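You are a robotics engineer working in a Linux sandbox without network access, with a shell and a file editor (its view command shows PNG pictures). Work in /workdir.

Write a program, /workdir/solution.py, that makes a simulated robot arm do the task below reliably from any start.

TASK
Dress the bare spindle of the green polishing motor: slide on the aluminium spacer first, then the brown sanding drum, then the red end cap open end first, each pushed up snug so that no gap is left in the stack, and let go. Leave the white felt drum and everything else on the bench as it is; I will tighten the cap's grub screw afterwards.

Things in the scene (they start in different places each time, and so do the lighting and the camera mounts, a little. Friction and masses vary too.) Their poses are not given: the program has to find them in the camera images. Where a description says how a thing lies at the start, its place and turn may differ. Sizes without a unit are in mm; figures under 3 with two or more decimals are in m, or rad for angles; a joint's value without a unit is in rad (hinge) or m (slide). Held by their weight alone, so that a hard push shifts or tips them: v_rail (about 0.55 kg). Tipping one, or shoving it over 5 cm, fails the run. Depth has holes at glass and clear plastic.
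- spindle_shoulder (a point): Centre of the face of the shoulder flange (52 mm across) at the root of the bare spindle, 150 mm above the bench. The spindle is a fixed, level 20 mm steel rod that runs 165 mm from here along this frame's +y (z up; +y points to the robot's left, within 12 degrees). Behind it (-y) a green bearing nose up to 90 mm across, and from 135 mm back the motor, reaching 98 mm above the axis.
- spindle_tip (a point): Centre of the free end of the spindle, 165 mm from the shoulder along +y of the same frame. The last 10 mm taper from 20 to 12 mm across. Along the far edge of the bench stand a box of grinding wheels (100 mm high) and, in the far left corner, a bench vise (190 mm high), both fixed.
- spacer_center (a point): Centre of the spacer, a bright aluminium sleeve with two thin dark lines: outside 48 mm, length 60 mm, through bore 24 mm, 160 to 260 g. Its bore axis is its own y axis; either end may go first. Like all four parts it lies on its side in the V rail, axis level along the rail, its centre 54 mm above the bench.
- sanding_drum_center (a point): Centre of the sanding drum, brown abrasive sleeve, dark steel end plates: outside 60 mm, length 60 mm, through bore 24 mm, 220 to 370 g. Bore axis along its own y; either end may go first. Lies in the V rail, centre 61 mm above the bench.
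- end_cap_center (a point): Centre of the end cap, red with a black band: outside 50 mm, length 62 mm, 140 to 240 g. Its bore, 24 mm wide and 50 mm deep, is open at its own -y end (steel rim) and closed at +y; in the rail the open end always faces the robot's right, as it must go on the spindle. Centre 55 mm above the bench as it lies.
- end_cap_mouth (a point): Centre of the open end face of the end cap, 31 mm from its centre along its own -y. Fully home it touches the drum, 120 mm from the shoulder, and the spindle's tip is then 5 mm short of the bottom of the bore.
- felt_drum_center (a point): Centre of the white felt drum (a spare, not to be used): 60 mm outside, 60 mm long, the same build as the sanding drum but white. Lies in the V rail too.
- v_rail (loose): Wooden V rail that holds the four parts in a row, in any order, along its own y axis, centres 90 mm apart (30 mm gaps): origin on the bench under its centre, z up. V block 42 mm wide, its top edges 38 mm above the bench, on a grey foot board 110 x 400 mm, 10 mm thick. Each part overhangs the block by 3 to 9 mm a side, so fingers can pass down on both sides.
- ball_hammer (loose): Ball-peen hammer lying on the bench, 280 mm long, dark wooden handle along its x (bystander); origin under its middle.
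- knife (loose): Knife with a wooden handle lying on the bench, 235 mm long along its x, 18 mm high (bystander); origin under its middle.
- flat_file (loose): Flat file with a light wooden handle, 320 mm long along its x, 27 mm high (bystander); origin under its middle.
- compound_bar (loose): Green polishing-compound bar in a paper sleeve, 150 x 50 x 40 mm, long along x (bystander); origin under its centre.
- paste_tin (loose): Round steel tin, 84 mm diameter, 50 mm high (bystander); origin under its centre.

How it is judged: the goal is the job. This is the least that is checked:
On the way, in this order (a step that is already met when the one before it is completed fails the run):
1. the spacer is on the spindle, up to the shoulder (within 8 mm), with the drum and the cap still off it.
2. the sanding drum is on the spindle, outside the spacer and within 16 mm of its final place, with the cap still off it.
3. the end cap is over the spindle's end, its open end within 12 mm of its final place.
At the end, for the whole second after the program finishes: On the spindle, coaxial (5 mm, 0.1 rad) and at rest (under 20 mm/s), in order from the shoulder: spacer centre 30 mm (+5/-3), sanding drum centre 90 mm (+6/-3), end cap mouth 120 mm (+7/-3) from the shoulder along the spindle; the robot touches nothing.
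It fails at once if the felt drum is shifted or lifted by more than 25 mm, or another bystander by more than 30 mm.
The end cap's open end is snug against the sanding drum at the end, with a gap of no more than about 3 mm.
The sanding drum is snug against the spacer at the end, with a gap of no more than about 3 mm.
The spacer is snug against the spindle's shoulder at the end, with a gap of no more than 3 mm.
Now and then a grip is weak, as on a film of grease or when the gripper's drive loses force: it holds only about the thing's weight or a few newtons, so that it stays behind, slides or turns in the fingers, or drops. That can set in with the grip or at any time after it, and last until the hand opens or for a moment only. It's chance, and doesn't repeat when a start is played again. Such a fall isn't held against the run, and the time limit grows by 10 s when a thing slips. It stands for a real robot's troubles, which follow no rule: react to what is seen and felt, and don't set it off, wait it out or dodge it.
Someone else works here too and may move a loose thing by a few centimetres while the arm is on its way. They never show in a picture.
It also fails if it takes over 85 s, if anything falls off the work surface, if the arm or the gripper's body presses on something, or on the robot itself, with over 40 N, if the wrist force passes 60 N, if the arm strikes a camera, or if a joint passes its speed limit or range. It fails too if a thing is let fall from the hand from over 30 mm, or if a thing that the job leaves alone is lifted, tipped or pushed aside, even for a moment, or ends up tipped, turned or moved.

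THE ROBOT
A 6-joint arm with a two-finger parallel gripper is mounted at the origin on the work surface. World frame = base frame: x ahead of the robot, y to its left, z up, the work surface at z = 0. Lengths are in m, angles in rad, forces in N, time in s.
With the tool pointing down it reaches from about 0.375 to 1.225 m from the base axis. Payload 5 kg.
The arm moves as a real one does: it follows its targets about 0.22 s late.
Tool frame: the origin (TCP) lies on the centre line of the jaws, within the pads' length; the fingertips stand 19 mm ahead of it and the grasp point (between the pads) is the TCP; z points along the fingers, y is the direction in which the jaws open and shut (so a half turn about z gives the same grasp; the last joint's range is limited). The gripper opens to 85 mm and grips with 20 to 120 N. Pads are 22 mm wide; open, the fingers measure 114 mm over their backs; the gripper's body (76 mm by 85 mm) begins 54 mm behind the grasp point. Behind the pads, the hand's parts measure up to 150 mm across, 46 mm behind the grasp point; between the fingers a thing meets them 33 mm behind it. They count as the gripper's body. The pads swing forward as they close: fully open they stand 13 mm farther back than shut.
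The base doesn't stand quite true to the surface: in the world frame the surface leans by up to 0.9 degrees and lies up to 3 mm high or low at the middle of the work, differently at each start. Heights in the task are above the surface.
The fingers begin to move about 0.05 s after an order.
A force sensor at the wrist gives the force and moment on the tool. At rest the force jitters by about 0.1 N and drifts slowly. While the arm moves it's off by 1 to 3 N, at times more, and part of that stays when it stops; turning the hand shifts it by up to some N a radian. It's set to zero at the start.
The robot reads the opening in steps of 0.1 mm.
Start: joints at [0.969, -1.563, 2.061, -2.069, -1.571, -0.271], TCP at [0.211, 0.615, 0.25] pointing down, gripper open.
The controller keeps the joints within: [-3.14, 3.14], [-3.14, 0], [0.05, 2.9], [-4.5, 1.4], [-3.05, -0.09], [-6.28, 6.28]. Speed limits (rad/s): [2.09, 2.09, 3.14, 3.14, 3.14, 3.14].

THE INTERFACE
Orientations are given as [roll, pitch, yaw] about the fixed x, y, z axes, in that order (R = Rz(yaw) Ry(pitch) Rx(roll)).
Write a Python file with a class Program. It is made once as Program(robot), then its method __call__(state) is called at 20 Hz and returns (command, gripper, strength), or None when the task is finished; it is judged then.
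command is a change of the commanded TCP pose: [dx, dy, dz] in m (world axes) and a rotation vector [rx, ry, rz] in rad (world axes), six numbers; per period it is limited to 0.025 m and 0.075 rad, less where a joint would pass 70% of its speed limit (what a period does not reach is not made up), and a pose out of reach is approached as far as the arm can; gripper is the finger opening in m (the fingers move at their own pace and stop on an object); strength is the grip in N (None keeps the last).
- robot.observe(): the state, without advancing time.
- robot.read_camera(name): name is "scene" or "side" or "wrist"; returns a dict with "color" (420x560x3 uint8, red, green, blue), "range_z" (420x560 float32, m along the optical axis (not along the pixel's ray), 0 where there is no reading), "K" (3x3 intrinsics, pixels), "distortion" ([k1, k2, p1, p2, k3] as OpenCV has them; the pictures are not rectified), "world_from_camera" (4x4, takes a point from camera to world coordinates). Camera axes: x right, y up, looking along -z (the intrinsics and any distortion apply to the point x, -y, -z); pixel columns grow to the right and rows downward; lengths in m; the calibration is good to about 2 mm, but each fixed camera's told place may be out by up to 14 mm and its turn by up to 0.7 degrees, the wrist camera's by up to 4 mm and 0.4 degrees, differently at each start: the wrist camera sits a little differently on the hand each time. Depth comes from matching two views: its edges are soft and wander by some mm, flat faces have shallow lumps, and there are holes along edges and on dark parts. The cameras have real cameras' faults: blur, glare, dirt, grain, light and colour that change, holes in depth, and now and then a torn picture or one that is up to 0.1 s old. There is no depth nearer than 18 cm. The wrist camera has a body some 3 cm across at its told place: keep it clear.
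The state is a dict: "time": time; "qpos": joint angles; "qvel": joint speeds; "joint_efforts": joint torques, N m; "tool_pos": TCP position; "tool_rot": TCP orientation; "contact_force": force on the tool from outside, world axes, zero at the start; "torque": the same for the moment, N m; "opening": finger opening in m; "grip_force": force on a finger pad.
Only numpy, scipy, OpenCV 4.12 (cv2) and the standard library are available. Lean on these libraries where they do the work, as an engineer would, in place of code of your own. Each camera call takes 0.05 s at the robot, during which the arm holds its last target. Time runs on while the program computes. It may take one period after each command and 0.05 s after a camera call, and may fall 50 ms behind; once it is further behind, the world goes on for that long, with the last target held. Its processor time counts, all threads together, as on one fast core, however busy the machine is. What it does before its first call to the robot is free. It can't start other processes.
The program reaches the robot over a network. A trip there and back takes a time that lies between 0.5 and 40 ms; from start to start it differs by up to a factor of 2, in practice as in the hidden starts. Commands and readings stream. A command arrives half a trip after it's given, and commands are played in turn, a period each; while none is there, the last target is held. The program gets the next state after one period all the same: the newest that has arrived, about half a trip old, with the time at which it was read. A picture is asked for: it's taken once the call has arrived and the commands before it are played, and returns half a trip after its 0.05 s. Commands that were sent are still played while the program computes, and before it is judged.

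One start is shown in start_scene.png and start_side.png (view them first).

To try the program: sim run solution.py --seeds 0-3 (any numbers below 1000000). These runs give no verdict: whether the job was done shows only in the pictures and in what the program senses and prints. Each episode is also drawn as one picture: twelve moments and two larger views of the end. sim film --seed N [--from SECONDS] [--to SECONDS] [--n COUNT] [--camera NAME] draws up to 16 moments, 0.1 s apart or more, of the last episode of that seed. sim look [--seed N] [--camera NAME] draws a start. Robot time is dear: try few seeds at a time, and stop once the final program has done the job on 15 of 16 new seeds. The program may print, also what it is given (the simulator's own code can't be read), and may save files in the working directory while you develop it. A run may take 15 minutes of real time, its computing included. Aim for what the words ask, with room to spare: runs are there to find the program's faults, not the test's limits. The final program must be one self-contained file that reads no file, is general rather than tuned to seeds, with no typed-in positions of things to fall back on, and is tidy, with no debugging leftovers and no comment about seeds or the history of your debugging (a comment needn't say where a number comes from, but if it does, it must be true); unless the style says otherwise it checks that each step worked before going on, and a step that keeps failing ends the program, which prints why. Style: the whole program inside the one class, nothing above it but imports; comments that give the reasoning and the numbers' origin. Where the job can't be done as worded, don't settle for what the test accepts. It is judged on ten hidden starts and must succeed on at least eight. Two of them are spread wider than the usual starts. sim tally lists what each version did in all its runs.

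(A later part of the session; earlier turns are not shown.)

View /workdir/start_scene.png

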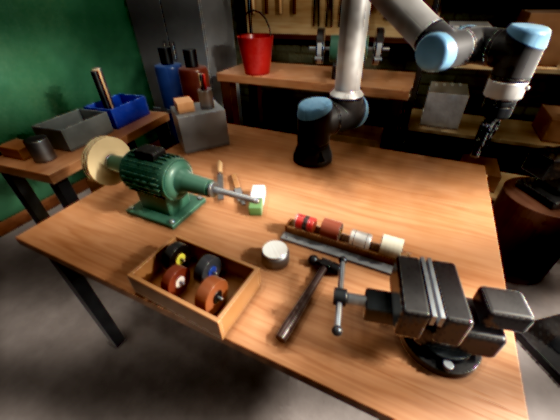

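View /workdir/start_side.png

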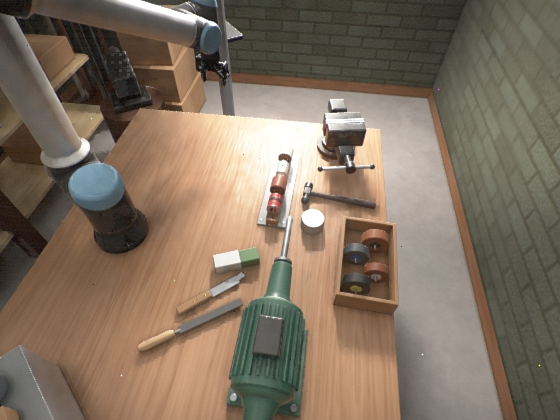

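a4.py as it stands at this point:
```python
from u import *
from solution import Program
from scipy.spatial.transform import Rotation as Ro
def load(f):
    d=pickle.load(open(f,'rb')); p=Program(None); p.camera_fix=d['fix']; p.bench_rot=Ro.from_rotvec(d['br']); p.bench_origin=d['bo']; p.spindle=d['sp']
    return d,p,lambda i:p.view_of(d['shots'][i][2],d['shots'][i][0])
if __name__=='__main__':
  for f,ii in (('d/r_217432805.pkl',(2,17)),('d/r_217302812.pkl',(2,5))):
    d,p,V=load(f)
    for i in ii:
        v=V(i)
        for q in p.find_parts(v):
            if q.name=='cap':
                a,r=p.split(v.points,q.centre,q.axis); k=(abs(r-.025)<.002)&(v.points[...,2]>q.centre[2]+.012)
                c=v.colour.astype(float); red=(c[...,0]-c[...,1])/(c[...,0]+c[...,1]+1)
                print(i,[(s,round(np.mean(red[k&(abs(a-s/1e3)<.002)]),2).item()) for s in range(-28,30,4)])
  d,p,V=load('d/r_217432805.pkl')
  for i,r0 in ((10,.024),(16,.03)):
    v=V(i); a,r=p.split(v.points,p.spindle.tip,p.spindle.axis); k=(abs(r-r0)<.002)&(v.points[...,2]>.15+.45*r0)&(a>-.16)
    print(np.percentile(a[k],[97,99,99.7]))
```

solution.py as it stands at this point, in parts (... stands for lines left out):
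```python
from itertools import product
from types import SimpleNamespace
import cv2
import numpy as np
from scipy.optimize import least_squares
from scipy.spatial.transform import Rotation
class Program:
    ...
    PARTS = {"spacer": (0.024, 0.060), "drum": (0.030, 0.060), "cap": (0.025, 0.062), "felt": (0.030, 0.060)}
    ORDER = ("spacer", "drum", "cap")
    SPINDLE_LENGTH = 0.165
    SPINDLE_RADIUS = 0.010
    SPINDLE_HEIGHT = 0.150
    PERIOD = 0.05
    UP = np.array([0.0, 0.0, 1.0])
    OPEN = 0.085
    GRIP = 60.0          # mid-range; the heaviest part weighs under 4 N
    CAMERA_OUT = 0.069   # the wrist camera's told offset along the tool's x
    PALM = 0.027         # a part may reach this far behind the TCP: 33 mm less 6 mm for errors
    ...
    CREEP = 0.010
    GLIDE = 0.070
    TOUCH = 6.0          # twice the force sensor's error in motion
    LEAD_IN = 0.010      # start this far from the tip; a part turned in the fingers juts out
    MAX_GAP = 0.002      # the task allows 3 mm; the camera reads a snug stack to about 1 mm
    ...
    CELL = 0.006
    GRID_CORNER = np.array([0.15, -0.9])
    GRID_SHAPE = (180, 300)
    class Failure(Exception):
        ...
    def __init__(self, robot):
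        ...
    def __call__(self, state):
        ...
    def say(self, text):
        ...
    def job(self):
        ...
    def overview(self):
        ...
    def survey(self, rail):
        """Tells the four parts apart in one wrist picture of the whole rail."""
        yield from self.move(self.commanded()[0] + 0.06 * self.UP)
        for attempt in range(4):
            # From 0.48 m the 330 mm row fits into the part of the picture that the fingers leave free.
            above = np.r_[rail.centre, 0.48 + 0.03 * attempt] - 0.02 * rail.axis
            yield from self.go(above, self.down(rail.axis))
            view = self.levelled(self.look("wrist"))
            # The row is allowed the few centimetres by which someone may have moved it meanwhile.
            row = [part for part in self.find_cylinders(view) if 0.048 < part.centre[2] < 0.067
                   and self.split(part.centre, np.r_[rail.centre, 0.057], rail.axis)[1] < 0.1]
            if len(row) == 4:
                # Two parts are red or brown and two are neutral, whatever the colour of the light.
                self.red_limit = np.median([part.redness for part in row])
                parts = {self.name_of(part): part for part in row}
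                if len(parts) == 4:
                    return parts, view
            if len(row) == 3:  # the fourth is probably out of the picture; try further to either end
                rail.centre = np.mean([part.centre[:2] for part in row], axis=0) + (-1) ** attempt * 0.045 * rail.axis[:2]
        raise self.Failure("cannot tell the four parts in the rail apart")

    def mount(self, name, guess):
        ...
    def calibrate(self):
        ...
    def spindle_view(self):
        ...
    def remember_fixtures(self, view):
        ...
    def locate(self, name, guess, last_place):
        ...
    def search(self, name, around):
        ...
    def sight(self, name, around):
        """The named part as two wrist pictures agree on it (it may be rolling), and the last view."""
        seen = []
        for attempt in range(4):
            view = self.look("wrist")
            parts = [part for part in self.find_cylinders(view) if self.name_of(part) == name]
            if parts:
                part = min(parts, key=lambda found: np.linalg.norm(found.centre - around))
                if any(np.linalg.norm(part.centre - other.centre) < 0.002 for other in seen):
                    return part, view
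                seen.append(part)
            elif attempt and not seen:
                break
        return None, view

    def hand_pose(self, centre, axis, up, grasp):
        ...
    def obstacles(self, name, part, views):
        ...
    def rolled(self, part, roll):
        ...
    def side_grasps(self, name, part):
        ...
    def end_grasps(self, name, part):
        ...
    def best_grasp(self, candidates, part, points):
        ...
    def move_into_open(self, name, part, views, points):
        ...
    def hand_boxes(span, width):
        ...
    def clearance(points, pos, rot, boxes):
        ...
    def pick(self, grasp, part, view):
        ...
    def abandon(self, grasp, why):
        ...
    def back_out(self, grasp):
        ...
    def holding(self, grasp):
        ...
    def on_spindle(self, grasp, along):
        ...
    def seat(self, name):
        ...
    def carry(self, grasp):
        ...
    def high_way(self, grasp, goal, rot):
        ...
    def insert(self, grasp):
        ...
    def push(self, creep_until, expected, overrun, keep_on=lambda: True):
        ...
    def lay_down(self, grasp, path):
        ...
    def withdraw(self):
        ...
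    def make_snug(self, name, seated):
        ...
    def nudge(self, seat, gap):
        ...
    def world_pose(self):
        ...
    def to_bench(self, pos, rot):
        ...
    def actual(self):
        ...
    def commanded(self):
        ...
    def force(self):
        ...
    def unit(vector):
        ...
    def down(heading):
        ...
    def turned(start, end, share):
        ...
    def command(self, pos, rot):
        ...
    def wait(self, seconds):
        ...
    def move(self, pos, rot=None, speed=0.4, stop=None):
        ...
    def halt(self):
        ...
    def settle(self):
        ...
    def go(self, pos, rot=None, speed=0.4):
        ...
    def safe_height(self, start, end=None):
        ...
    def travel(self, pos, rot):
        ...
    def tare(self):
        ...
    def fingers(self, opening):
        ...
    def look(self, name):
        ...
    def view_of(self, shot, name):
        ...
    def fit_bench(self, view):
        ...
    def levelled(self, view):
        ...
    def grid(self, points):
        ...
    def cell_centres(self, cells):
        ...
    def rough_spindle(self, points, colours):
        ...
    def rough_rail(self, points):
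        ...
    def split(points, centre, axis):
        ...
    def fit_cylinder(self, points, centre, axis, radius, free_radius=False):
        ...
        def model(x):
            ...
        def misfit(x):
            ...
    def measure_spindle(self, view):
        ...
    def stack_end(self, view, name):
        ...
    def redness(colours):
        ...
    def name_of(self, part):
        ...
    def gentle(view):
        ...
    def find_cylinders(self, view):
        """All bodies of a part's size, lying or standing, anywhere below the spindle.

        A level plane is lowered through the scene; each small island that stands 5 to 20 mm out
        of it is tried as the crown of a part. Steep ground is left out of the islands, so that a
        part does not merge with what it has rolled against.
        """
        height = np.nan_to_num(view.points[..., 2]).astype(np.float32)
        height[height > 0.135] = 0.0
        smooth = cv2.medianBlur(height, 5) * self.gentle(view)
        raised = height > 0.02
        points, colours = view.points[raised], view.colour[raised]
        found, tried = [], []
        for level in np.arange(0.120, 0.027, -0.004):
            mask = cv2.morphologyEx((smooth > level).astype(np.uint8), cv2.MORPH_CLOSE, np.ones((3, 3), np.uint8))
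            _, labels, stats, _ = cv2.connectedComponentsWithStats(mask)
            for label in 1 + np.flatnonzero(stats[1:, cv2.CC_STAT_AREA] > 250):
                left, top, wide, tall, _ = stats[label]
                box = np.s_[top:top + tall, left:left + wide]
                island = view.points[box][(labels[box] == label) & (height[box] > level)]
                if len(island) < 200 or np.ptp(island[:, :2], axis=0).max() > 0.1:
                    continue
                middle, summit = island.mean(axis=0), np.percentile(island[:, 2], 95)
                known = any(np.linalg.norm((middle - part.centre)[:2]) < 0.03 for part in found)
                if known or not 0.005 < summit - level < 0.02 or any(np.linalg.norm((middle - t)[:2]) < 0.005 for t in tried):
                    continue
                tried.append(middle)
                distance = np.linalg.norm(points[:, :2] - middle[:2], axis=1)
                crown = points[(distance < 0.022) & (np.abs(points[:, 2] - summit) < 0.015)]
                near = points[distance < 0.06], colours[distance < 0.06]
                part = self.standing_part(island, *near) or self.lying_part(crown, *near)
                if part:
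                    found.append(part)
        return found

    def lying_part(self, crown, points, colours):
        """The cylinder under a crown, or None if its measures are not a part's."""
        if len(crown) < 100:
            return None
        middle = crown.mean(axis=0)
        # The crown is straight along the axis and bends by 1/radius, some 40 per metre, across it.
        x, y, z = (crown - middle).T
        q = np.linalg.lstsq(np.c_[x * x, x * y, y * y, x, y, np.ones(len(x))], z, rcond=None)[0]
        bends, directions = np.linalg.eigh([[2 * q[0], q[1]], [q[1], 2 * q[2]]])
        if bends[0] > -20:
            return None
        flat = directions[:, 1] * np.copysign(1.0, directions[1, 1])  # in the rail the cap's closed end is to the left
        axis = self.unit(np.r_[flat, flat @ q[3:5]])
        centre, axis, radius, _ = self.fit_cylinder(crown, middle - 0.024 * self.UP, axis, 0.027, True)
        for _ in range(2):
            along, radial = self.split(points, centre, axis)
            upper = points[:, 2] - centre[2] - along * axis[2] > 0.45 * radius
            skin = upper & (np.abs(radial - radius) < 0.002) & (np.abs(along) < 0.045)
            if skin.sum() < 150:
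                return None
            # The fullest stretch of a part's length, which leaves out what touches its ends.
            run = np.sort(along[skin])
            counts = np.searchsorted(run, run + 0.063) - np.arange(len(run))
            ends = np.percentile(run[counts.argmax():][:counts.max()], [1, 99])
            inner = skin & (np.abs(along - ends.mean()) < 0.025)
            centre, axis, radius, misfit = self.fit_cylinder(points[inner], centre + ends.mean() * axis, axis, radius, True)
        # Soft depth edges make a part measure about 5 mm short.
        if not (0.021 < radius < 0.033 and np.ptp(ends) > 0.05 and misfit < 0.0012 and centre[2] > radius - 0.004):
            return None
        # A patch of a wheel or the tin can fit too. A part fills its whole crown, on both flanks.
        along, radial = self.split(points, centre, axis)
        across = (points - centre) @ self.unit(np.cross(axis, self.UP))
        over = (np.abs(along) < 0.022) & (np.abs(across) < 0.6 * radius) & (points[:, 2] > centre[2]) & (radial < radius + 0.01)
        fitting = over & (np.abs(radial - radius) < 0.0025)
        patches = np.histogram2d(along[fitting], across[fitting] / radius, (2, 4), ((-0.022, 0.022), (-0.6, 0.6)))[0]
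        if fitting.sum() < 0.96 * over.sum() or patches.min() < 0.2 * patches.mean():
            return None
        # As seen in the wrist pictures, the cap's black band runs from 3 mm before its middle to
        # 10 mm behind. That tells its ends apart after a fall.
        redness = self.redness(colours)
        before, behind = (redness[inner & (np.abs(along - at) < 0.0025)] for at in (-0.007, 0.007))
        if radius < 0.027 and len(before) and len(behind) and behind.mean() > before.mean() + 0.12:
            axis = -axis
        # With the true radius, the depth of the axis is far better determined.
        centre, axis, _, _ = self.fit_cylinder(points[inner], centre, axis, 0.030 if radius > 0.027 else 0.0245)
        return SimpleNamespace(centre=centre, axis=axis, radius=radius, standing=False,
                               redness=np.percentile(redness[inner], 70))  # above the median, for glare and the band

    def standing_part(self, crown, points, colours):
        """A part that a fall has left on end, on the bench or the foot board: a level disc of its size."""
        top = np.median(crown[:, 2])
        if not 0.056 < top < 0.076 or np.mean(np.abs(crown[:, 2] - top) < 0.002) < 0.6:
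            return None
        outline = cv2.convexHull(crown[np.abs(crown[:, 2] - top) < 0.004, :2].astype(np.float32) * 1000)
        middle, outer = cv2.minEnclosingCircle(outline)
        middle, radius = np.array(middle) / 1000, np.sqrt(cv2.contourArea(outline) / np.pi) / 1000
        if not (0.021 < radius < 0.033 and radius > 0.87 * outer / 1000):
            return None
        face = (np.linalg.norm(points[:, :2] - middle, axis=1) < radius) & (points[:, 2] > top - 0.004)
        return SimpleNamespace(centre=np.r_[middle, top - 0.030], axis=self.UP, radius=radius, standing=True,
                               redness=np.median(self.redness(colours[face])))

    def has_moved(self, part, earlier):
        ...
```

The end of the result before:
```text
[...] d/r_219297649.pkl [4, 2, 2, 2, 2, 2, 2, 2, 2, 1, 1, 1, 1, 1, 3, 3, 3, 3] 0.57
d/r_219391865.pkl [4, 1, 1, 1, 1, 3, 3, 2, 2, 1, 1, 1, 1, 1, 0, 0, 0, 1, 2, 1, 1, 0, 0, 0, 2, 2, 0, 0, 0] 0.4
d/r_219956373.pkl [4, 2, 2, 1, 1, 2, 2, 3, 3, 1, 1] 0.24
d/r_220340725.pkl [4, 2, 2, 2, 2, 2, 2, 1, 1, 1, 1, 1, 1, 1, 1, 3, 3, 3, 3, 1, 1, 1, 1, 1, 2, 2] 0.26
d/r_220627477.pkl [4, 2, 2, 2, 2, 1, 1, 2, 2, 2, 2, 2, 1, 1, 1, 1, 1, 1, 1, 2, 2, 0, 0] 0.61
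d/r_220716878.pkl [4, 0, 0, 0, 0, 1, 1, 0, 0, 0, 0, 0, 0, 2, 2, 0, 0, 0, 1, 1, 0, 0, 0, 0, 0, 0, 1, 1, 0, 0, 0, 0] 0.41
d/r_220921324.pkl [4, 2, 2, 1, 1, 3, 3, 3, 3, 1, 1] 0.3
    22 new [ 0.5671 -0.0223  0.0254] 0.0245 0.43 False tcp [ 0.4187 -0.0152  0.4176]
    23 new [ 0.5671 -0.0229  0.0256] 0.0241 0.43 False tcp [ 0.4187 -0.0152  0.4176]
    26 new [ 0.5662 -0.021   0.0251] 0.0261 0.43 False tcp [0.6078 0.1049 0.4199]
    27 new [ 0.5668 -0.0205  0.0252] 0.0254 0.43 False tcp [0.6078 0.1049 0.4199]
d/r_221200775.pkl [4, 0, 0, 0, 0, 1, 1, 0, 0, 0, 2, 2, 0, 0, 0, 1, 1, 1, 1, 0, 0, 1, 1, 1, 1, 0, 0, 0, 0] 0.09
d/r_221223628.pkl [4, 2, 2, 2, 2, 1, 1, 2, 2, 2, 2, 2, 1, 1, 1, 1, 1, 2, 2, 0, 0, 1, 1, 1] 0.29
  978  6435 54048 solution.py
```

```bash
cd /workdir; cat ed.py - > e7.py <<'E'
rep('''        patches = np.histogram2d(along[fitting], across[fitting] / radius, (2, 4), ((-0.022, 0.022), (-0.6, 0.6)))[0]
        if fitting.sum() < 0.96 * over.sum() or patches.min() < 0.2 * patches.mean():
''','''        good, total = (np.histogram2d(along[k], across[k] / radius, (2, 4), ((-0.022, 0.022), (-0.6, 0.6)))[0]
                       for k in (fitting, over))
        if (good < 0.75 * total).any() or good.min() < 0.2 * good.mean():
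''')
open('solution.py','w').write(s)
E
python3 e7.py; cat > a12.py <<'E'
from a4 import *
import sys,glob
R=[]
def tr(fr,ev,arg):
    if fr.f_code.co_name!='lying_part': return
    def loc(fr,ev,arg):
        L=fr.f_locals
        if ev=='return' and 'good' in L:
            R.append((round((L['good']/(L['total']+1e-9)).min(),2),round(L['good'].min()/L['good'].mean(),2),round(L['misfit']*1e3,2),round(np.ptp(L['ends'])*1e3,1),round(L['radius']*1e3,1),round(L['centre'][2]*1e3),arg is not None,cur))
        return loc
    return loc
for f in sorted(glob.glob('d/r_*')):
    d,p,V=load(f)
    for i,s in enumerate(d['shots']):
        if s[0]!='wrist' or s[1]['tool_pos'][2]<.17: continue
        v=V(i); cur=(f[4:13],i); sys.settrace(tr); A=p.find_cylinders(v); sys.settrace(None)
        if i==2 and len(A)!=4: print('SURVEY',f,len(A))
print('survey'); S=np.array([r[:5] for r in R if r[-1][1]==2 and r[-2]]); print(S.min(0),S.max(0))
S=np.array([r[:5] for r in R if r[-2]]); print(len(S),S.min(0),S.max(0))
for r in sorted(R):
    if .3<r[0]<.9: print(*r)
E
OMP_NUM_THREADS=1 python3 a12.py
```

```text
survey
[ 0.87  0.26  0.53 51.7  21.7 ] [ 0.99  0.98  0.71 58.5  32.  ]
490 [ 0.77  0.21  0.36 50.8  21.7 ] [ 1.    0.98  0.74 60.4  32.  ]
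0.33 0.15 0.69 59.6 21.7 92 False ('217302812', 2)
0.37 0.17 0.79 60.8 22.8 91 False ('218222923', 2)
0.58 0.24 0.63 59.5 25.3 26 False ('219391865', 8)
0.63 0.24 0.7 58.3 21.3 30 False ('218242790', 18)
0.63 0.27 0.68 57.0 21.1 30 False ('218242790', 16)
0.63 0.4 0.72 60.5 26.7 24 False ('218582346', 24)
0.65 0.21 0.68 56.9 21.0 30 False ('218242790', 12)
0.65 0.29 0.68 60.7 25.6 25 False ('219101811', 5)
0.66 0.35 0.68 59.4 24.4 27 False ('219391865', 7)
0.67 0.18 0.86 60.1 22.0 91 False ('217432805', 2)
0.67 0.27 0.65 60.3 25.2 26 False ('218602803', 22)
0.67 0.33 0.74 60.5 26.4 24 False ('218582346', 22)
0.68 0.41 0.76 60.0 25.3 26 False ('219297649', 6)
0.69 0.36 0.72 60.3 24.7 26 False ('218602803', 24)
0.7 0.4 0.66 60.5 25.4 25 False ('219297649', 5)
0.7 0.86 0.68 60.1 21.6 29 False ('220340725', 8)
0.71 0.5 0.75 60.4 24.2 27 False ('218602803', 23)
0.72 0.33 0.67 56.9 22.3 28 False ('220340725', 16)
0.72 0.49 0.67 56.1 22.0 28 False ('219297649', 17)
0.73 0.31 0.72 60.3 22.8 28 False ('219101811', 6)
0.73 0.49 0.69 57.0 22.2 28 False ('219297649', 16)
0.73 0.52 0.71 60.2 25.0 26 False ('220340725', 5)
0.74 0.43 0.68 55.4 21.5 29 False ('220340725', 17)
0.77 0.28 0.74 60.4 26.5 26 True ('220340725', 6)
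0.87 0.78 0.65 55.1 25.1 55 True ('218582346', 2)
0.89 0.55 0.62 57.1 23.4 55 True ('219101811', 12)
```

```bash
cd /workdir; cat ed.py - > e8.py <<'E'
rep('''        if (good < 0.75 * total).any() or good.min() < 0.2 * good.mean():
            return None
''','''        whole = (good >= 0.8 * total).all() and good.min() > 0.2 * good.mean()
''')
rep('radius=radius, standing=False,','radius=radius, standing=False, whole=whole,')
rep('radius=radius, standing=True,','radius=radius, standing=True, whole=True,')
rep('if not (0.021 < radius < 0.033 and np.ptp(ends) > 0.05 and','if not (0.02 < radius < 0.034 and np.ptp(ends) > 0.048 and')
rep('''            parts = [part for part in self.find_cylinders(view) if self.name_of(part) == name]
''','''            parts = [part for part in self.find_cylinders(view) if self.name_of(part) == name
                     and (part.whole or np.linalg.norm(part.centre - around) < 0.012)]
''')
rep('''        for attempt in range(4):
            # From 0.48 m the 330 mm row fits into the part of the picture that the fingers leave free.
            above = np.r_[rail.centre, 0.48 + 0.03 * attempt] - 0.02 * rail.axis
            yield from self.go(above, self.down(rail.axis))
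''','''        # From 0.48 m the 330 mm row fits into the part of the picture that the fingers leave free.
        for along, height in ((-0.02, 0.48), (-0.02, 0.53), (0.02, 0.5), (-0.06, 0.5), (-0.02, 0.57)):
            yield from self.go(np.r_[rail.centre, height] + along * rail.axis, self.down(rail.axis))
''')
a=s.index("            if len(row) == 3:"); b=s.index('        raise self.Failure("cannot tell')
s=s[:a]+s[b:]
open('solution.py','w').write(s)
E
python3 e8.py; sed -n 1,520p solution.py
```

```text
from itertools import product
from types import SimpleNamespace

import cv2
import numpy as np
from scipy.optimize import least_squares
from scipy.spatial.transform import Rotation


class Program:
    """Dresses the spindle with the spacer, the sanding drum and the end cap.

    The fixed cameras only say where to look. The wrist camera, calibrated on the spot, measures
    the spindle and each part; the force sensor guides the part over the tip and tells when it
    is seated; a last look confirms that no gap is left. A part that slips is found and fetched
    again.

    The job is one generator that yields a command per period. All geometry is in the bench
    frame: the world frame turned and shifted so that z is the height above the bench. A part's
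    "axis" points from its leading end to its trailing end, the spindle's from shoulder to tip.
    """

    # From the task: (radius, length) of the parts and the spindle's measures.
    PARTS = {"spacer": (0.024, 0.060), "drum": (0.030, 0.060), "cap": (0.025, 0.062), "felt": (0.030, 0.060)}
    ORDER = ("spacer", "drum", "cap")
    SPINDLE_LENGTH = 0.165
    SPINDLE_RADIUS = 0.010
    SPINDLE_HEIGHT = 0.150

    PERIOD = 0.05
    UP = np.array([0.0, 0.0, 1.0])
    OPEN = 0.085
    GRIP = 60.0          # mid-range; the heaviest part weighs under 4 N
    CAMERA_OUT = 0.069   # the wrist camera's told offset along the tool's x
    PALM = 0.027         # a part may reach this far behind the TCP: 33 mm less 6 mm for errors

    # Measured in contact, the arm is 14 to 20 N/mm stiff and runs on for about 0.2 s, so a touch
    # at 10 mm/s peaks near half the 60 N limit. Wherever a touch is expected it creeps.
    CREEP = 0.010
    GLIDE = 0.070
    TOUCH = 6.0          # twice the force sensor's error in motion
    LEAD_IN = 0.010      # start this far from the tip; a part turned in the fingers juts out
    MAX_GAP = 0.002      # the task allows 3 mm; the camera reads a snug stack to about 1 mm

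    # Top-view grid for the fixed cameras, covering the arm's reach ahead of the base.
    CELL = 0.006
    GRID_CORNER = np.array([0.15, -0.9])
    GRID_SHAPE = (180, 300)

    class Failure(Exception):
        """A step that cannot be done; ends the program."""

    def __init__(self, robot):
        cv2.setNumThreads(1)
        self.robot = robot
        self.rng = np.random.default_rng(0)
        self.rays = {}                    # per camera, the ray of each pixel
        self.bench_rot, self.bench_origin = Rotation.identity(), np.zeros(3)
        self.camera_fix = np.eye(4)       # true wrist camera pose within its told pose
        self.red_limit = None             # redness that parts cap and drum from spacer and felt
        self.spindle = None
        self.skyline = None               # tall things, roughly, from the fixed cameras
        self.fixtures = np.zeros((0, 3))  # tall things, precisely, from the wrist camera
        self.state = None
        self.target = None                # commanded pose, world frame
        self.opening = self.OPEN
        self.steps = self.job()

    def __call__(self, state):
        self.state = state
        if self.target is None:
            self.target = self.world_pose()
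        try:
            return next(self.steps, None)
        except self.Failure as why:
            self.say(f"stopped: {why}")
            return None

    def say(self, text):
        print(f"{self.state['time']:5.1f} s  {text}")

    # ------------------------------------------------------------------ the job

    def job(self):
        rail = self.overview()
        parts, survey = yield from self.survey(rail)
        yield from self.calibrate()
        self.remember_fixtures(self.view_of(survey.shot, "wrist"))
        for name in self.ORDER:
            yield from self.mount(name, parts[name])
        self.say("done: spacer, drum and cap are on the spindle and snug")

    def overview(self):
        """Finds the spindle and the rail to a centimetre or two with the fixed cameras."""
        for _ in range(3):
            views = [self.levelled(self.look(name)) for name in ("scene", "side")]
            points = np.vstack([view.points.reshape(-1, 3) for view in views])
            colours = np.vstack([view.colour.reshape(-1, 3) for view in views])
            raised = (points[:, 2] > 0.06) & (points[:, 2] < 0.27)  # the motor is 248 mm high
            points, colours = points[raised], colours[raised]
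            self.skyline = points[points[:, 2] > 0.1]
            self.spindle, rail = self.rough_spindle(points, colours), self.rough_rail(points)
            if self.spindle and rail:
                return rail
        raise self.Failure("the fixed cameras do not show both the motor and the rail")

    def survey(self, rail):
        """Tells the four parts apart in one wrist picture of the whole rail."""
        yield from self.move(self.commanded()[0] + 0.06 * self.UP)
        # From 0.48 m the 330 mm row fits into the part of the picture that the fingers leave free.
        for along, height in ((-0.02, 0.48), (-0.02, 0.53), (0.02, 0.5), (-0.06, 0.5), (-0.02, 0.57)):
            yield from self.go(np.r_[rail.centre, height] + along * rail.axis, self.down(rail.axis))
            view = self.levelled(self.look("wrist"))
            # The row is allowed the few centimetres by which someone may have moved it meanwhile.
            row = [part for part in self.find_cylinders(view) if 0.048 < part.centre[2] < 0.067
                   and self.split(part.centre, np.r_[rail.centre, 0.057], rail.axis)[1] < 0.1]
            if len(row) == 4:
                # Two parts are red or brown and two are neutral, whatever the colour of the light.
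                self.red_limit = np.median([part.redness for part in row])
                parts = {self.name_of(part): part for part in row}
                if len(parts) == 4:
                    return parts, view
        raise self.Failure("cannot tell the four parts in the rail apart")

    def mount(self, name, guess):
        """Gets one part onto the spindle and snug, starting over when it slips on the way."""
        last_place = guess.centre
        for _ in range(5):
            part, views = yield from self.locate(name, guess, last_place)
            guess, last_place = part, part.centre
            points = self.obstacles(name, part, views)
            grasp = self.best_grasp(self.side_grasps(name, part), part, points)
            if grasp is None:
                guess = yield from self.move_into_open(name, part, views, points)
                continue
            if not (yield from self.pick(grasp, part, views[-1])):
                continue
            yield from self.carry(grasp)
            if not self.holding(grasp):
                self.say(f"the {name} fell on the way")
                guess, last_place = None, self.actual()[0]
                yield from self.withdraw()
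                continue
            on_rod, seated = yield from self.insert(grasp)
            if not on_rod and self.holding(grasp):
                self.say(f"the {name} does not go on; laying it down to grip it afresh")
                yield from self.lay_down(grasp, grasp.path[-2::-1])
                continue
            yield from self.withdraw()
            if (yield from self.make_snug(name, seated)):
                return
            guess, last_place = None, self.spindle.tip
        raise self.Failure(f"the {name} is not on the spindle after five tries")

    # ------------------------------------------------------------------ calibration

    def calibrate(self):
        """Measures the spindle and the bench, and the wrist camera's mounting error with them.

        That error (4 mm, 0.4 degrees) exceeds the bore's 2 mm of play. It turns with the hand,
        so of two views half a turn apart the mean is true and half the difference is the error.
        An error in the camera's height remains, but shifts parts and spindle alike.
        """
        views = []
        for side in (-1, 1):
            axis = self.spindle.axis
            yield from self.go(self.spindle.tip - (0.08 + 0.03 * side) * axis + 0.16 * self.UP, self.down(side * axis))
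            views.append(self.spindle_view())
        normals = [self.fit_bench(view)[1] for view in views]
        normal = self.unit(sum(normals))
        camera_axes = views[1].pose[:3, :3]
        self.camera_fix[:3, :3] = Rotation.from_rotvec(camera_axes.T @ np.cross(normals[1], normal)).as_matrix()
        self.bench_rot = Rotation.from_rotvec(np.cross(self.UP, normal))
        self.bench_origin = normal * np.mean([self.fit_bench(self.view_of(v.shot, "wrist"))[0][2] for v in views])
        views = [self.view_of(view.shot, "wrist") for view in views]
        first, second = (self.measure_spindle(view) for view in views)
        if not (first and second) or np.linalg.norm(first.tip - second.tip) > 0.016:
            raise self.Failure("the two views of the spindle disagree")
        self.camera_fix[:3, 3] = camera_axes.T @ ((first.tip - second.tip) * [0.5, 0.5, 0.0])
        self.spindle = SimpleNamespace(tip=(first.tip + second.tip) / 2,
                                       axis=self.unit((first.axis + second.axis) * [1, 1, 0]))
        views = [self.view_of(view.shot, "wrist") for view in views]
        # The thin tip reads up to 2 mm short; the shoulder's face, around the rod, is the better datum.
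        points = np.vstack([view.points[view.points[..., 2] > self.spindle.tip[2] + 0.005] for view in views])
        along, radial = self.split(points, self.spindle.tip, self.spindle.axis)
        face = along[(np.abs(radial - 0.018) < 0.004) & (np.abs(along + self.SPINDLE_LENGTH) < 0.006)]
        if len(face) > 50:
            self.spindle.tip += (np.median(face) + self.SPINDLE_LENGTH) * self.spindle.axis
        for view in views:
            self.remember_fixtures(view)

    def spindle_view(self):
        """A wrist view whose spindle a second picture bears out, since pictures can be torn."""
        before = None
        for _ in range(6):
            view = self.look("wrist")
            rod = self.measure_spindle(self.levelled(view))
            if rod and before and np.linalg.norm(rod.tip - before.tip) < 0.0015:
                self.spindle = rod
                return view
            before = rod or before
        raise self.Failure("the wrist camera gets no steady view of the spindle")

    def remember_fixtures(self, view):
        points = view.points[::3, ::3].reshape(-1, 3)
        self.fixtures = np.vstack([self.fixtures, points[points[:, 2] > 0.115]])  # nothing loose is so tall

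    # ------------------------------------------------------------------ finding and picking a part

    def locate(self, name, guess, last_place):
        """Measures the part from close above. Returns it and the views that show its surroundings."""
        views = []
        for _ in range(3):
            if guess is None:
                guess, wide = yield from self.search(name, last_place)
                views = [wide]
            # 0.155 m over the part's centre keeps its top outside the camera's 18 cm blind range.
            height = max(guess.centre[2] + 0.155, self.safe_height(guess.centre))
            heading = self.spindle.axis if guess.standing else guess.axis * np.copysign(1.0, guess.axis[1])
            yield from self.travel(np.r_[guess.centre[:2], height] - 0.01 * heading, self.down(heading))
            yield from self.settle()
            part, view = self.sight(name, guess.centre)
            if part and np.linalg.norm(part.centre - guess.centre) < 0.012:
                return part, views + [view]
            if part is None and views and np.linalg.norm((self.fixtures - guess.centre)[:, :2], axis=1).min() < 0.05:
                return guess, views + [view]  # hidden from straight above, as under the spindle
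            self.say(f"the {name} is not where it was")
            guess, views = part, []
        raise self.Failure(f"the {name} does not stay in one place")

    def search(self, name, around):
        """Scans the bench from high up, each view some 0.8 by 0.4 m, nearest places first.

        The first two places lie well to either side, so as to see under the spindle.
        """
        for offset in ((-0.2, -0.06), (0.28, -0.08), (0.0, 0.06), (0.05, 0.32), (-0.15, -0.32), (0.15, -0.5)):
            place = around[:2] + offset
            place *= max(1.0, 0.42 / np.linalg.norm(place))  # the arm reaches no nearer than 0.375 m
            yield from self.travel(np.r_[place, 0.42], self.down(self.spindle.axis))
            yield from self.settle()
            part, view = self.sight(name, around)
            if part:
                return part, view
        raise self.Failure(f"the {name} is not to be found in a pose that the hand can work from")

    def sight(self, name, around):
        """The named part as two wrist pictures agree on it (it may be rolling), and the last view."""
        seen = []
        for attempt in range(4):
            view = self.look("wrist")
            parts = [part for part in self.find_cylinders(view) if self.name_of(part) == name
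                     and (part.whole or np.linalg.norm(part.centre - around) < 0.012)]
            if parts:
                part = min(parts, key=lambda found: np.linalg.norm(found.centre - around))
                if any(np.linalg.norm(part.centre - other.centre) < 0.002 for other in seen):
                    return part, view
                seen.append(part)
            elif attempt and not seen:
                break
        return None, view

    def hand_pose(self, centre, axis, up, grasp):
        """Tool pose that holds a part lying at centre along axis, coming from the side `up`."""
        z = -(np.cos(grasp.lean) * up + np.sin(grasp.lean) * axis)
        x = grasp.flip * (np.cos(grasp.lean) * axis - np.sin(grasp.lean) * up)
        pos = centre + grasp.shift * axis - grasp.ahead * z
        return pos, Rotation.from_matrix(np.column_stack([x, np.cross(z, x), z]))

    def obstacles(self, name, part, views):
        """Points of everything around the part, but for the bench and the part itself."""
        radius, length = self.PARTS[name]
        points = np.vstack([view.points[::3, ::3].reshape(-1, 3) for view in views] + [self.fixtures])
        points = points[(points[:, 2] > 0.005) & (np.linalg.norm(points - part.centre, axis=1) < 0.5)]
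        along, radial = self.split(points, part.centre, part.axis)
        points = points[(np.abs(along) > length / 2 + 0.006) | (radial > radius + 0.006)]
        _, one_per_cube = np.unique(np.round(points / 0.004) @ [1e6, 1e3, 1], return_index=True)
        return points[one_per_cube]

    def rolled(self, part, roll):
        """A direction square to the part's axis, rolled about it from the most upright one."""
        up = self.spindle.axis if part.standing else self.UP
        up = self.unit(up - (up @ part.axis) * part.axis)
        return np.cos(roll) * up + np.sin(roll) * np.cross(part.axis, up)

    def side_grasps(self, name, part):
        """Grasps across the diameter, with which the part can go onto the spindle.

        The hand may roll about the part's axis, and lean towards its trailing end, where it will
        be clear of the stack later.
        """
        radius, length = self.PARTS[name]
        rolls = range(0, 360, 15) if part.standing else (0, 7, -7, 15, -15, 25, -25, 35, -35)
        ends = (1,) if name == "cap" or part.standing else (1, -1)
        for end, roll, lean in product(ends, np.radians(rolls), np.radians((0, 15, 23, 30, 37, 45, 52))):
            # Leaning turns the part's corner towards the palm, so grip nearer to that end.
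            shift = 0.018 if lean else 0.0
            ahead = (length / 2 - shift) * np.sin(lean) + radius * np.cos(lean) - self.PALM
            yield dict(name=name, span=2 * radius, axis=end * part.axis, up=self.rolled(part, roll),
                       lean=lean, shift=shift, ahead=ahead)

    def end_grasps(self, name, part):
        """Grasps on the two end faces, which stay free when a part has rolled up against something."""
        radius, length = self.PARTS[name]
        for roll in () if part.standing else np.radians(range(-48, 49, 8)):
            up = self.rolled(part, roll)
            yield dict(name=name, span=length, axis=np.cross(up, part.axis), up=up,
                       lean=0.0, shift=0.0, ahead=radius - self.PALM)

    def best_grasp(self, candidates, part, points):
        """The most upright grasp that clears the points, or None. In the rail it is the one from above."""
        heading = self.commanded()[1].as_matrix()[:, 0]
        options = []
        for candidate, flip, shallow in product(candidates, (1, -1), (0.0, 0.006)):
            grasp = SimpleNamespace(**candidate, flip=flip, width=min(candidate["span"] + 0.02, self.OPEN))
            grasp.ahead += shallow
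            grasp.pos, grasp.rot = self.hand_pose(part.centre, grasp.axis, grasp.up, grasp)
            axes = grasp.rot.as_matrix()
            grasp.back = -axes[:, 2]
            grasp.tilt = np.arccos(min(grasp.back[2], 1.0))
            # Counted in radians of tilt; a shallow grip and a half turn of the hand cost a little.
            grasp.cost = grasp.tilt + 0.5 * grasp.lean + 25 * shallow + 0.2 * (axes[:, 0] @ heading < 0) + 0.05 * (flip < 0)
            if grasp.tilt < 0.95:
                options.append(grasp)
        best = None
        for grasp in sorted(options, key=lambda option: option.cost):
            if best and grasp.cost >= best.cost:
                break
            room = self.clearance(points, grasp.pos, grasp.rot, self.hand_boxes(grasp.span, grasp.width))
            grasp.cost += 100 * max(0.0, 0.006 - room)  # up to 6 mm, a millimetre of room is worth 0.1 rad
            if room > 0.002 and (best is None or grasp.cost < best.cost):
                best = grasp
        return best

    def move_into_open(self, name, part, views, points):
        """Lifts a hemmed-in part by its ends and lays it on the nearest bare bench. Returns its new place."""
        grasp = self.best_grasp(self.end_grasps(name, part), part, points)
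        if grasp is None:
            raise self.Failure(f"the {name} lies where the hand cannot get at it")
        seen = np.vstack([view.points.reshape(-1, 3) for view in views])
        bare = (self.grid(seen[np.abs(seen[:, 2]) < 0.005]) > 0) & (self.grid(points) == 0)
        free = cv2.distanceTransform(bare.astype(np.uint8), cv2.DIST_L2, 3) * self.CELL
        places = self.cell_centres(np.argwhere(free > 0.065))  # the open fingers reach 57 mm
        places = places[np.linalg.norm(places, axis=1) > 0.42]
        for place in places[np.argsort(np.linalg.norm(places - part.centre[:2], axis=1))][::10]:
            shift = np.r_[place, self.PARTS[name][0]] - part.centre
            over = grasp.pos + shift + 0.01 * grasp.back  # a little short, so that the bench does not count
            if self.clearance(points, over, grasp.rot, self.hand_boxes(grasp.span, grasp.width)) > 0.008:
                break
        else:
            raise self.Failure(f"there is no bare bench near the {name} to move it to")
        self.say(f"the {name} is hemmed in; moving it into the open")
        if not (yield from self.pick(grasp, part, views[-1])):
            return part
        path = self.high_way(grasp, grasp.above + shift, grasp.rot)
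        grasp.pos, grasp.above = grasp.pos + shift, grasp.above + shift
        yield from self.lay_down(grasp, path)
        return SimpleNamespace(**{**vars(part), "centre": part.centre + shift})

    @staticmethod
    def hand_boxes(span, width):
        """Half of the hand as boxes (low corner, high corner) in tool axes, with y taken as |y|.

        Sizes are the task's; each box runs back to the wrist, and so also covers the way in.
        """
        return np.array([
            [(-0.012, span / 2 + 0.006, -0.3), (0.012, width / 2 + 0.015, 0.017)],  # finger
            [(-0.020, 0.0, -0.3), (0.020, width / 2 + 0.020, -0.028)],              # finger links and palm
            [(-0.020, 0.0, -0.3), (0.020, 0.075, -0.040)],                          # knuckles
            [(-0.043, 0.0, -0.3), (0.043, 0.043, -0.054)],                          # body
            [(0.0, 0.0, -0.3), (0.090, 0.030, -0.104)],                             # camera
            [(-0.060, 0.0, -0.3), (0.060, 0.060, -0.160)]])                         # wrist

    @staticmethod
    def clearance(points, pos, rot, boxes):
        """Distance from the boxes to the bench or the points, passing over three stray points."""
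        axes = rot.as_matrix()
        upward = np.array([axes[2, 0], -abs(axes[2, 1]), axes[2, 2]])
        lowest = pos[2] + (boxes * upward).min(axis=1).sum(axis=1).min()
        if lowest < 0 or len(points) < 4:
            return lowest
        local = (points - pos) @ axes
        local[:, 1] = np.abs(local[:, 1])
        local = local[(local[:, 1] < 0.1) & (np.abs(local[:, 0]) < 0.12)]
        outside = np.maximum(np.maximum(boxes[:, :1] - local, local - boxes[:, 1:]), 0.0)
        distances = np.sort(np.linalg.norm(outside, axis=2).min(axis=0))
        return min(lowest, distances[3:].min(initial=1.0))

    def pick(self, grasp, part, view):
        """Grips and lifts the part. False, with the hand open and clear, if that does not work."""
        name, back = grasp.name, grasp.back
        plain = (grasp.rot * self.commanded()[1].inv()).magnitude() < 0.25
        self.opening = grasp.width
        if plain:
            grasp.above = grasp.pos + back * (self.commanded()[0][2] - grasp.pos[2]) / back[2]
            yield from self.move(grasp.above, grasp.rot)
        else:
            height = self.safe_height(grasp.pos, grasp.pos + 0.3 * back) + 0.03  # a tilted hand reaches lower
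            grasp.above = grasp.pos + back * (height - grasp.pos[2]) / back[2]
            yield from self.travel(grasp.above, grasp.rot)
            yield from self.settle()
        # Pause with the fingertips just over the part: the last chance to notice that it was moved.
        yield from self.move(grasp.pos + (self.PARTS[name][0] + 0.025 - grasp.ahead) * back, speed=0.25)
        yield from self.wait(0.15)
        if plain and self.has_moved(part, view):
            return (yield from self.abandon(grasp, f"the {name} was moved while the hand came down"))
        zero = self.force()
        if not (yield from self.move(grasp.pos, speed=0.07, stop=lambda: np.linalg.norm(self.force() - zero) > 12)):
            return (yield from self.abandon(grasp, f"the hand met something on its way to the {name}"))
        yield from self.settle()
        yield from self.fingers(0.0)
        # In a good grip the pads give by about 1 mm and the force is the one asked for.
        if abs(self.state["opening"] - grasp.span + 0.001) > 0.003 or self.state["grip_force"] < self.GRIP / 2:
            return (yield from self.abandon(grasp, f"no firm grip on the {name}"))
        grasp.lifted = grasp.pos + back * max(self.SPINDLE_HEIGHT - part.centre[2], 0.03) / back[2]
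        grasp.lifted[:2] += grasp.shift * grasp.axis[:2]  # keeps a part held off-centre in the way the hand came by
        yield from self.move(grasp.lifted, speed=0.2, stop=lambda: not self.holding(grasp))
        yield from self.wait(0.15)
        if not self.holding(grasp):
            return (yield from self.abandon(grasp, f"the {name} slipped out during the lift"))
        return True

    def abandon(self, grasp, why):
        self.say(why)
        yield from self.back_out(grasp)
        return False

    def back_out(self, grasp):
        """Opens the hand and leaves the way it came."""
        if self.opening != grasp.width:
            yield from self.fingers(grasp.width)
        yield from self.move(grasp.above, speed=0.35)
        self.opening = self.OPEN

    def holding(self, grasp):
        """Whether the part is still between the jaws, if only by an edge: empty, they run shut."""
        return self.state["opening"] > 0.65 * grasp.span

    # ------------------------------------------------------------------ onto the spindle

    def on_spindle(self, grasp, along):
        """Tool pose that holds the part in line with the spindle, its centre `along` from the tip."""
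        return self.hand_pose(self.spindle.tip + along * self.spindle.axis, self.spindle.axis, self.UP, grasp)

    def seat(self, name):
        """Where the part's trailing end belongs, measured from the tip."""
        stack = self.ORDER[:self.ORDER.index(name) + 1]
        return sum(self.PARTS[part][1] for part in stack) - self.SPINDLE_LENGTH

    def carry(self, grasp):
        """Brings the part in front of the tip: straight and low, or over the top if that way is tight."""
        radius, length = self.PARTS[grasp.name]
        entry, rot = self.on_spindle(grasp, length / 2 + self.LEAD_IN)
        boxes = np.r_[self.hand_boxes(grasp.span, grasp.span), [[(-0.031, 0.0, -0.03), (0.031, radius, 0.033)]]]
        line = np.linspace(grasp.lifted, entry, 12)[:-1]
        if grasp.tilt < 0.25 and (rot * grasp.rot.inv()).magnitude() < 0.9 and all(
                self.clearance(self.fixtures, pos, self.turned(grasp.rot, rot, index / 11), boxes) > 0.008
                for index, pos in enumerate(line)):
            grasp.path = [(grasp.lifted, grasp.rot), (entry, rot)]
        else:
            before = entry + 0.015 * self.spindle.axis
            grasp.path = [(grasp.lifted, grasp.rot), *self.high_way(grasp, before, rot), (entry, rot)]
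        for pos, rot in grasp.path[1:]:
            if not (yield from self.move(pos, rot, speed=0.25, stop=lambda: not self.holding(grasp))):
                return
        yield from self.settle()

    def high_way(self, grasp, goal, rot):
        """Poses that take a lifted part over everything to a place above the goal."""
        height = max(self.safe_height(grasp.above, goal) + 0.02, grasp.above[2])  # the part hangs below the fingers
        path = [(grasp.above, grasp.rot)] if grasp.tilt > 0.1 else []
        return path + [(np.r_[grasp.above[:2], height], grasp.rot), (np.r_[goal[:2], height], rot)]

    def insert(self, grasp):
        """Slides the part on, or draws it off again if it is blocked early.

        Returns whether it is far enough on to be let go, and whether it was felt to seat.
        """
        length = self.PARTS[grasp.name][1]
        entry = self.commanded()[0]
        to_seat = self.LEAD_IN + length - self.seat(grasp.name)
        # Creep until the 10 mm taper is passed. A part that slid back in the fingers seats late.
        reached, stopped = yield from self.push(self.LEAD_IN + 0.011, to_seat, 0.008, lambda: self.holding(grasp))
        if reached > self.LEAD_IN + 0.037:  # well over half its length is on the rod
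            return True, stopped and abs(reached - to_seat) < 0.005
        if self.holding(grasp):
            yield from self.move(self.commanded()[0] + reached * self.spindle.axis, speed=0.04)
            yield from self.move(entry)
        return False, False

    def push(self, creep_until, expected, overrun, keep_on=lambda: True):
        """Moves along the spindle towards the shoulder, yielding sideways, until something stops it.

        Distances count from the present place. Returns the distance made and whether it met a stop.
        """
        start, rot = self.commanded()
        axis = self.spindle.axis
        zero = yield from self.tare()
        travel, aside, speed = 0.0, np.zeros(3), 0.0
        stopped = False
        while not stopped and travel < expected + overrun and keep_on():
            force, moved = self.force() - zero, self.actual()[0] - start
            against, made = force @ axis, -moved @ axis
            lateral = force - against * axis
            rubbing = np.linalg.norm(lateral) > max(3.5, 0.5 * against)
            if rubbing:
                # Aiming a little beyond the measured place, not adding up, stays stable despite the lag.
                aside = moved + made * axis + 0.0008 * self.unit(lateral)
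            stopped = against > (3 * self.TOUCH if rubbing else self.TOUCH) or np.linalg.norm(aside) > 0.012
            if stopped:
                travel = made + 0.0003
            elif rubbing:
                speed = 0.3 * self.CREEP
            elif made < creep_until:
                speed = self.CREEP
            else:
                # Glide, braking so as to creep over the last 7 mm before the expected stop.
                speed = np.clip(6 * (expected - 0.007 - travel), self.CREEP, min(self.GLIDE, speed + 0.02))
            travel += 0.0 if stopped else speed * self.PERIOD
            yield self.command(start - travel * axis + aside, rot)
        yield from self.wait(0.3)
```

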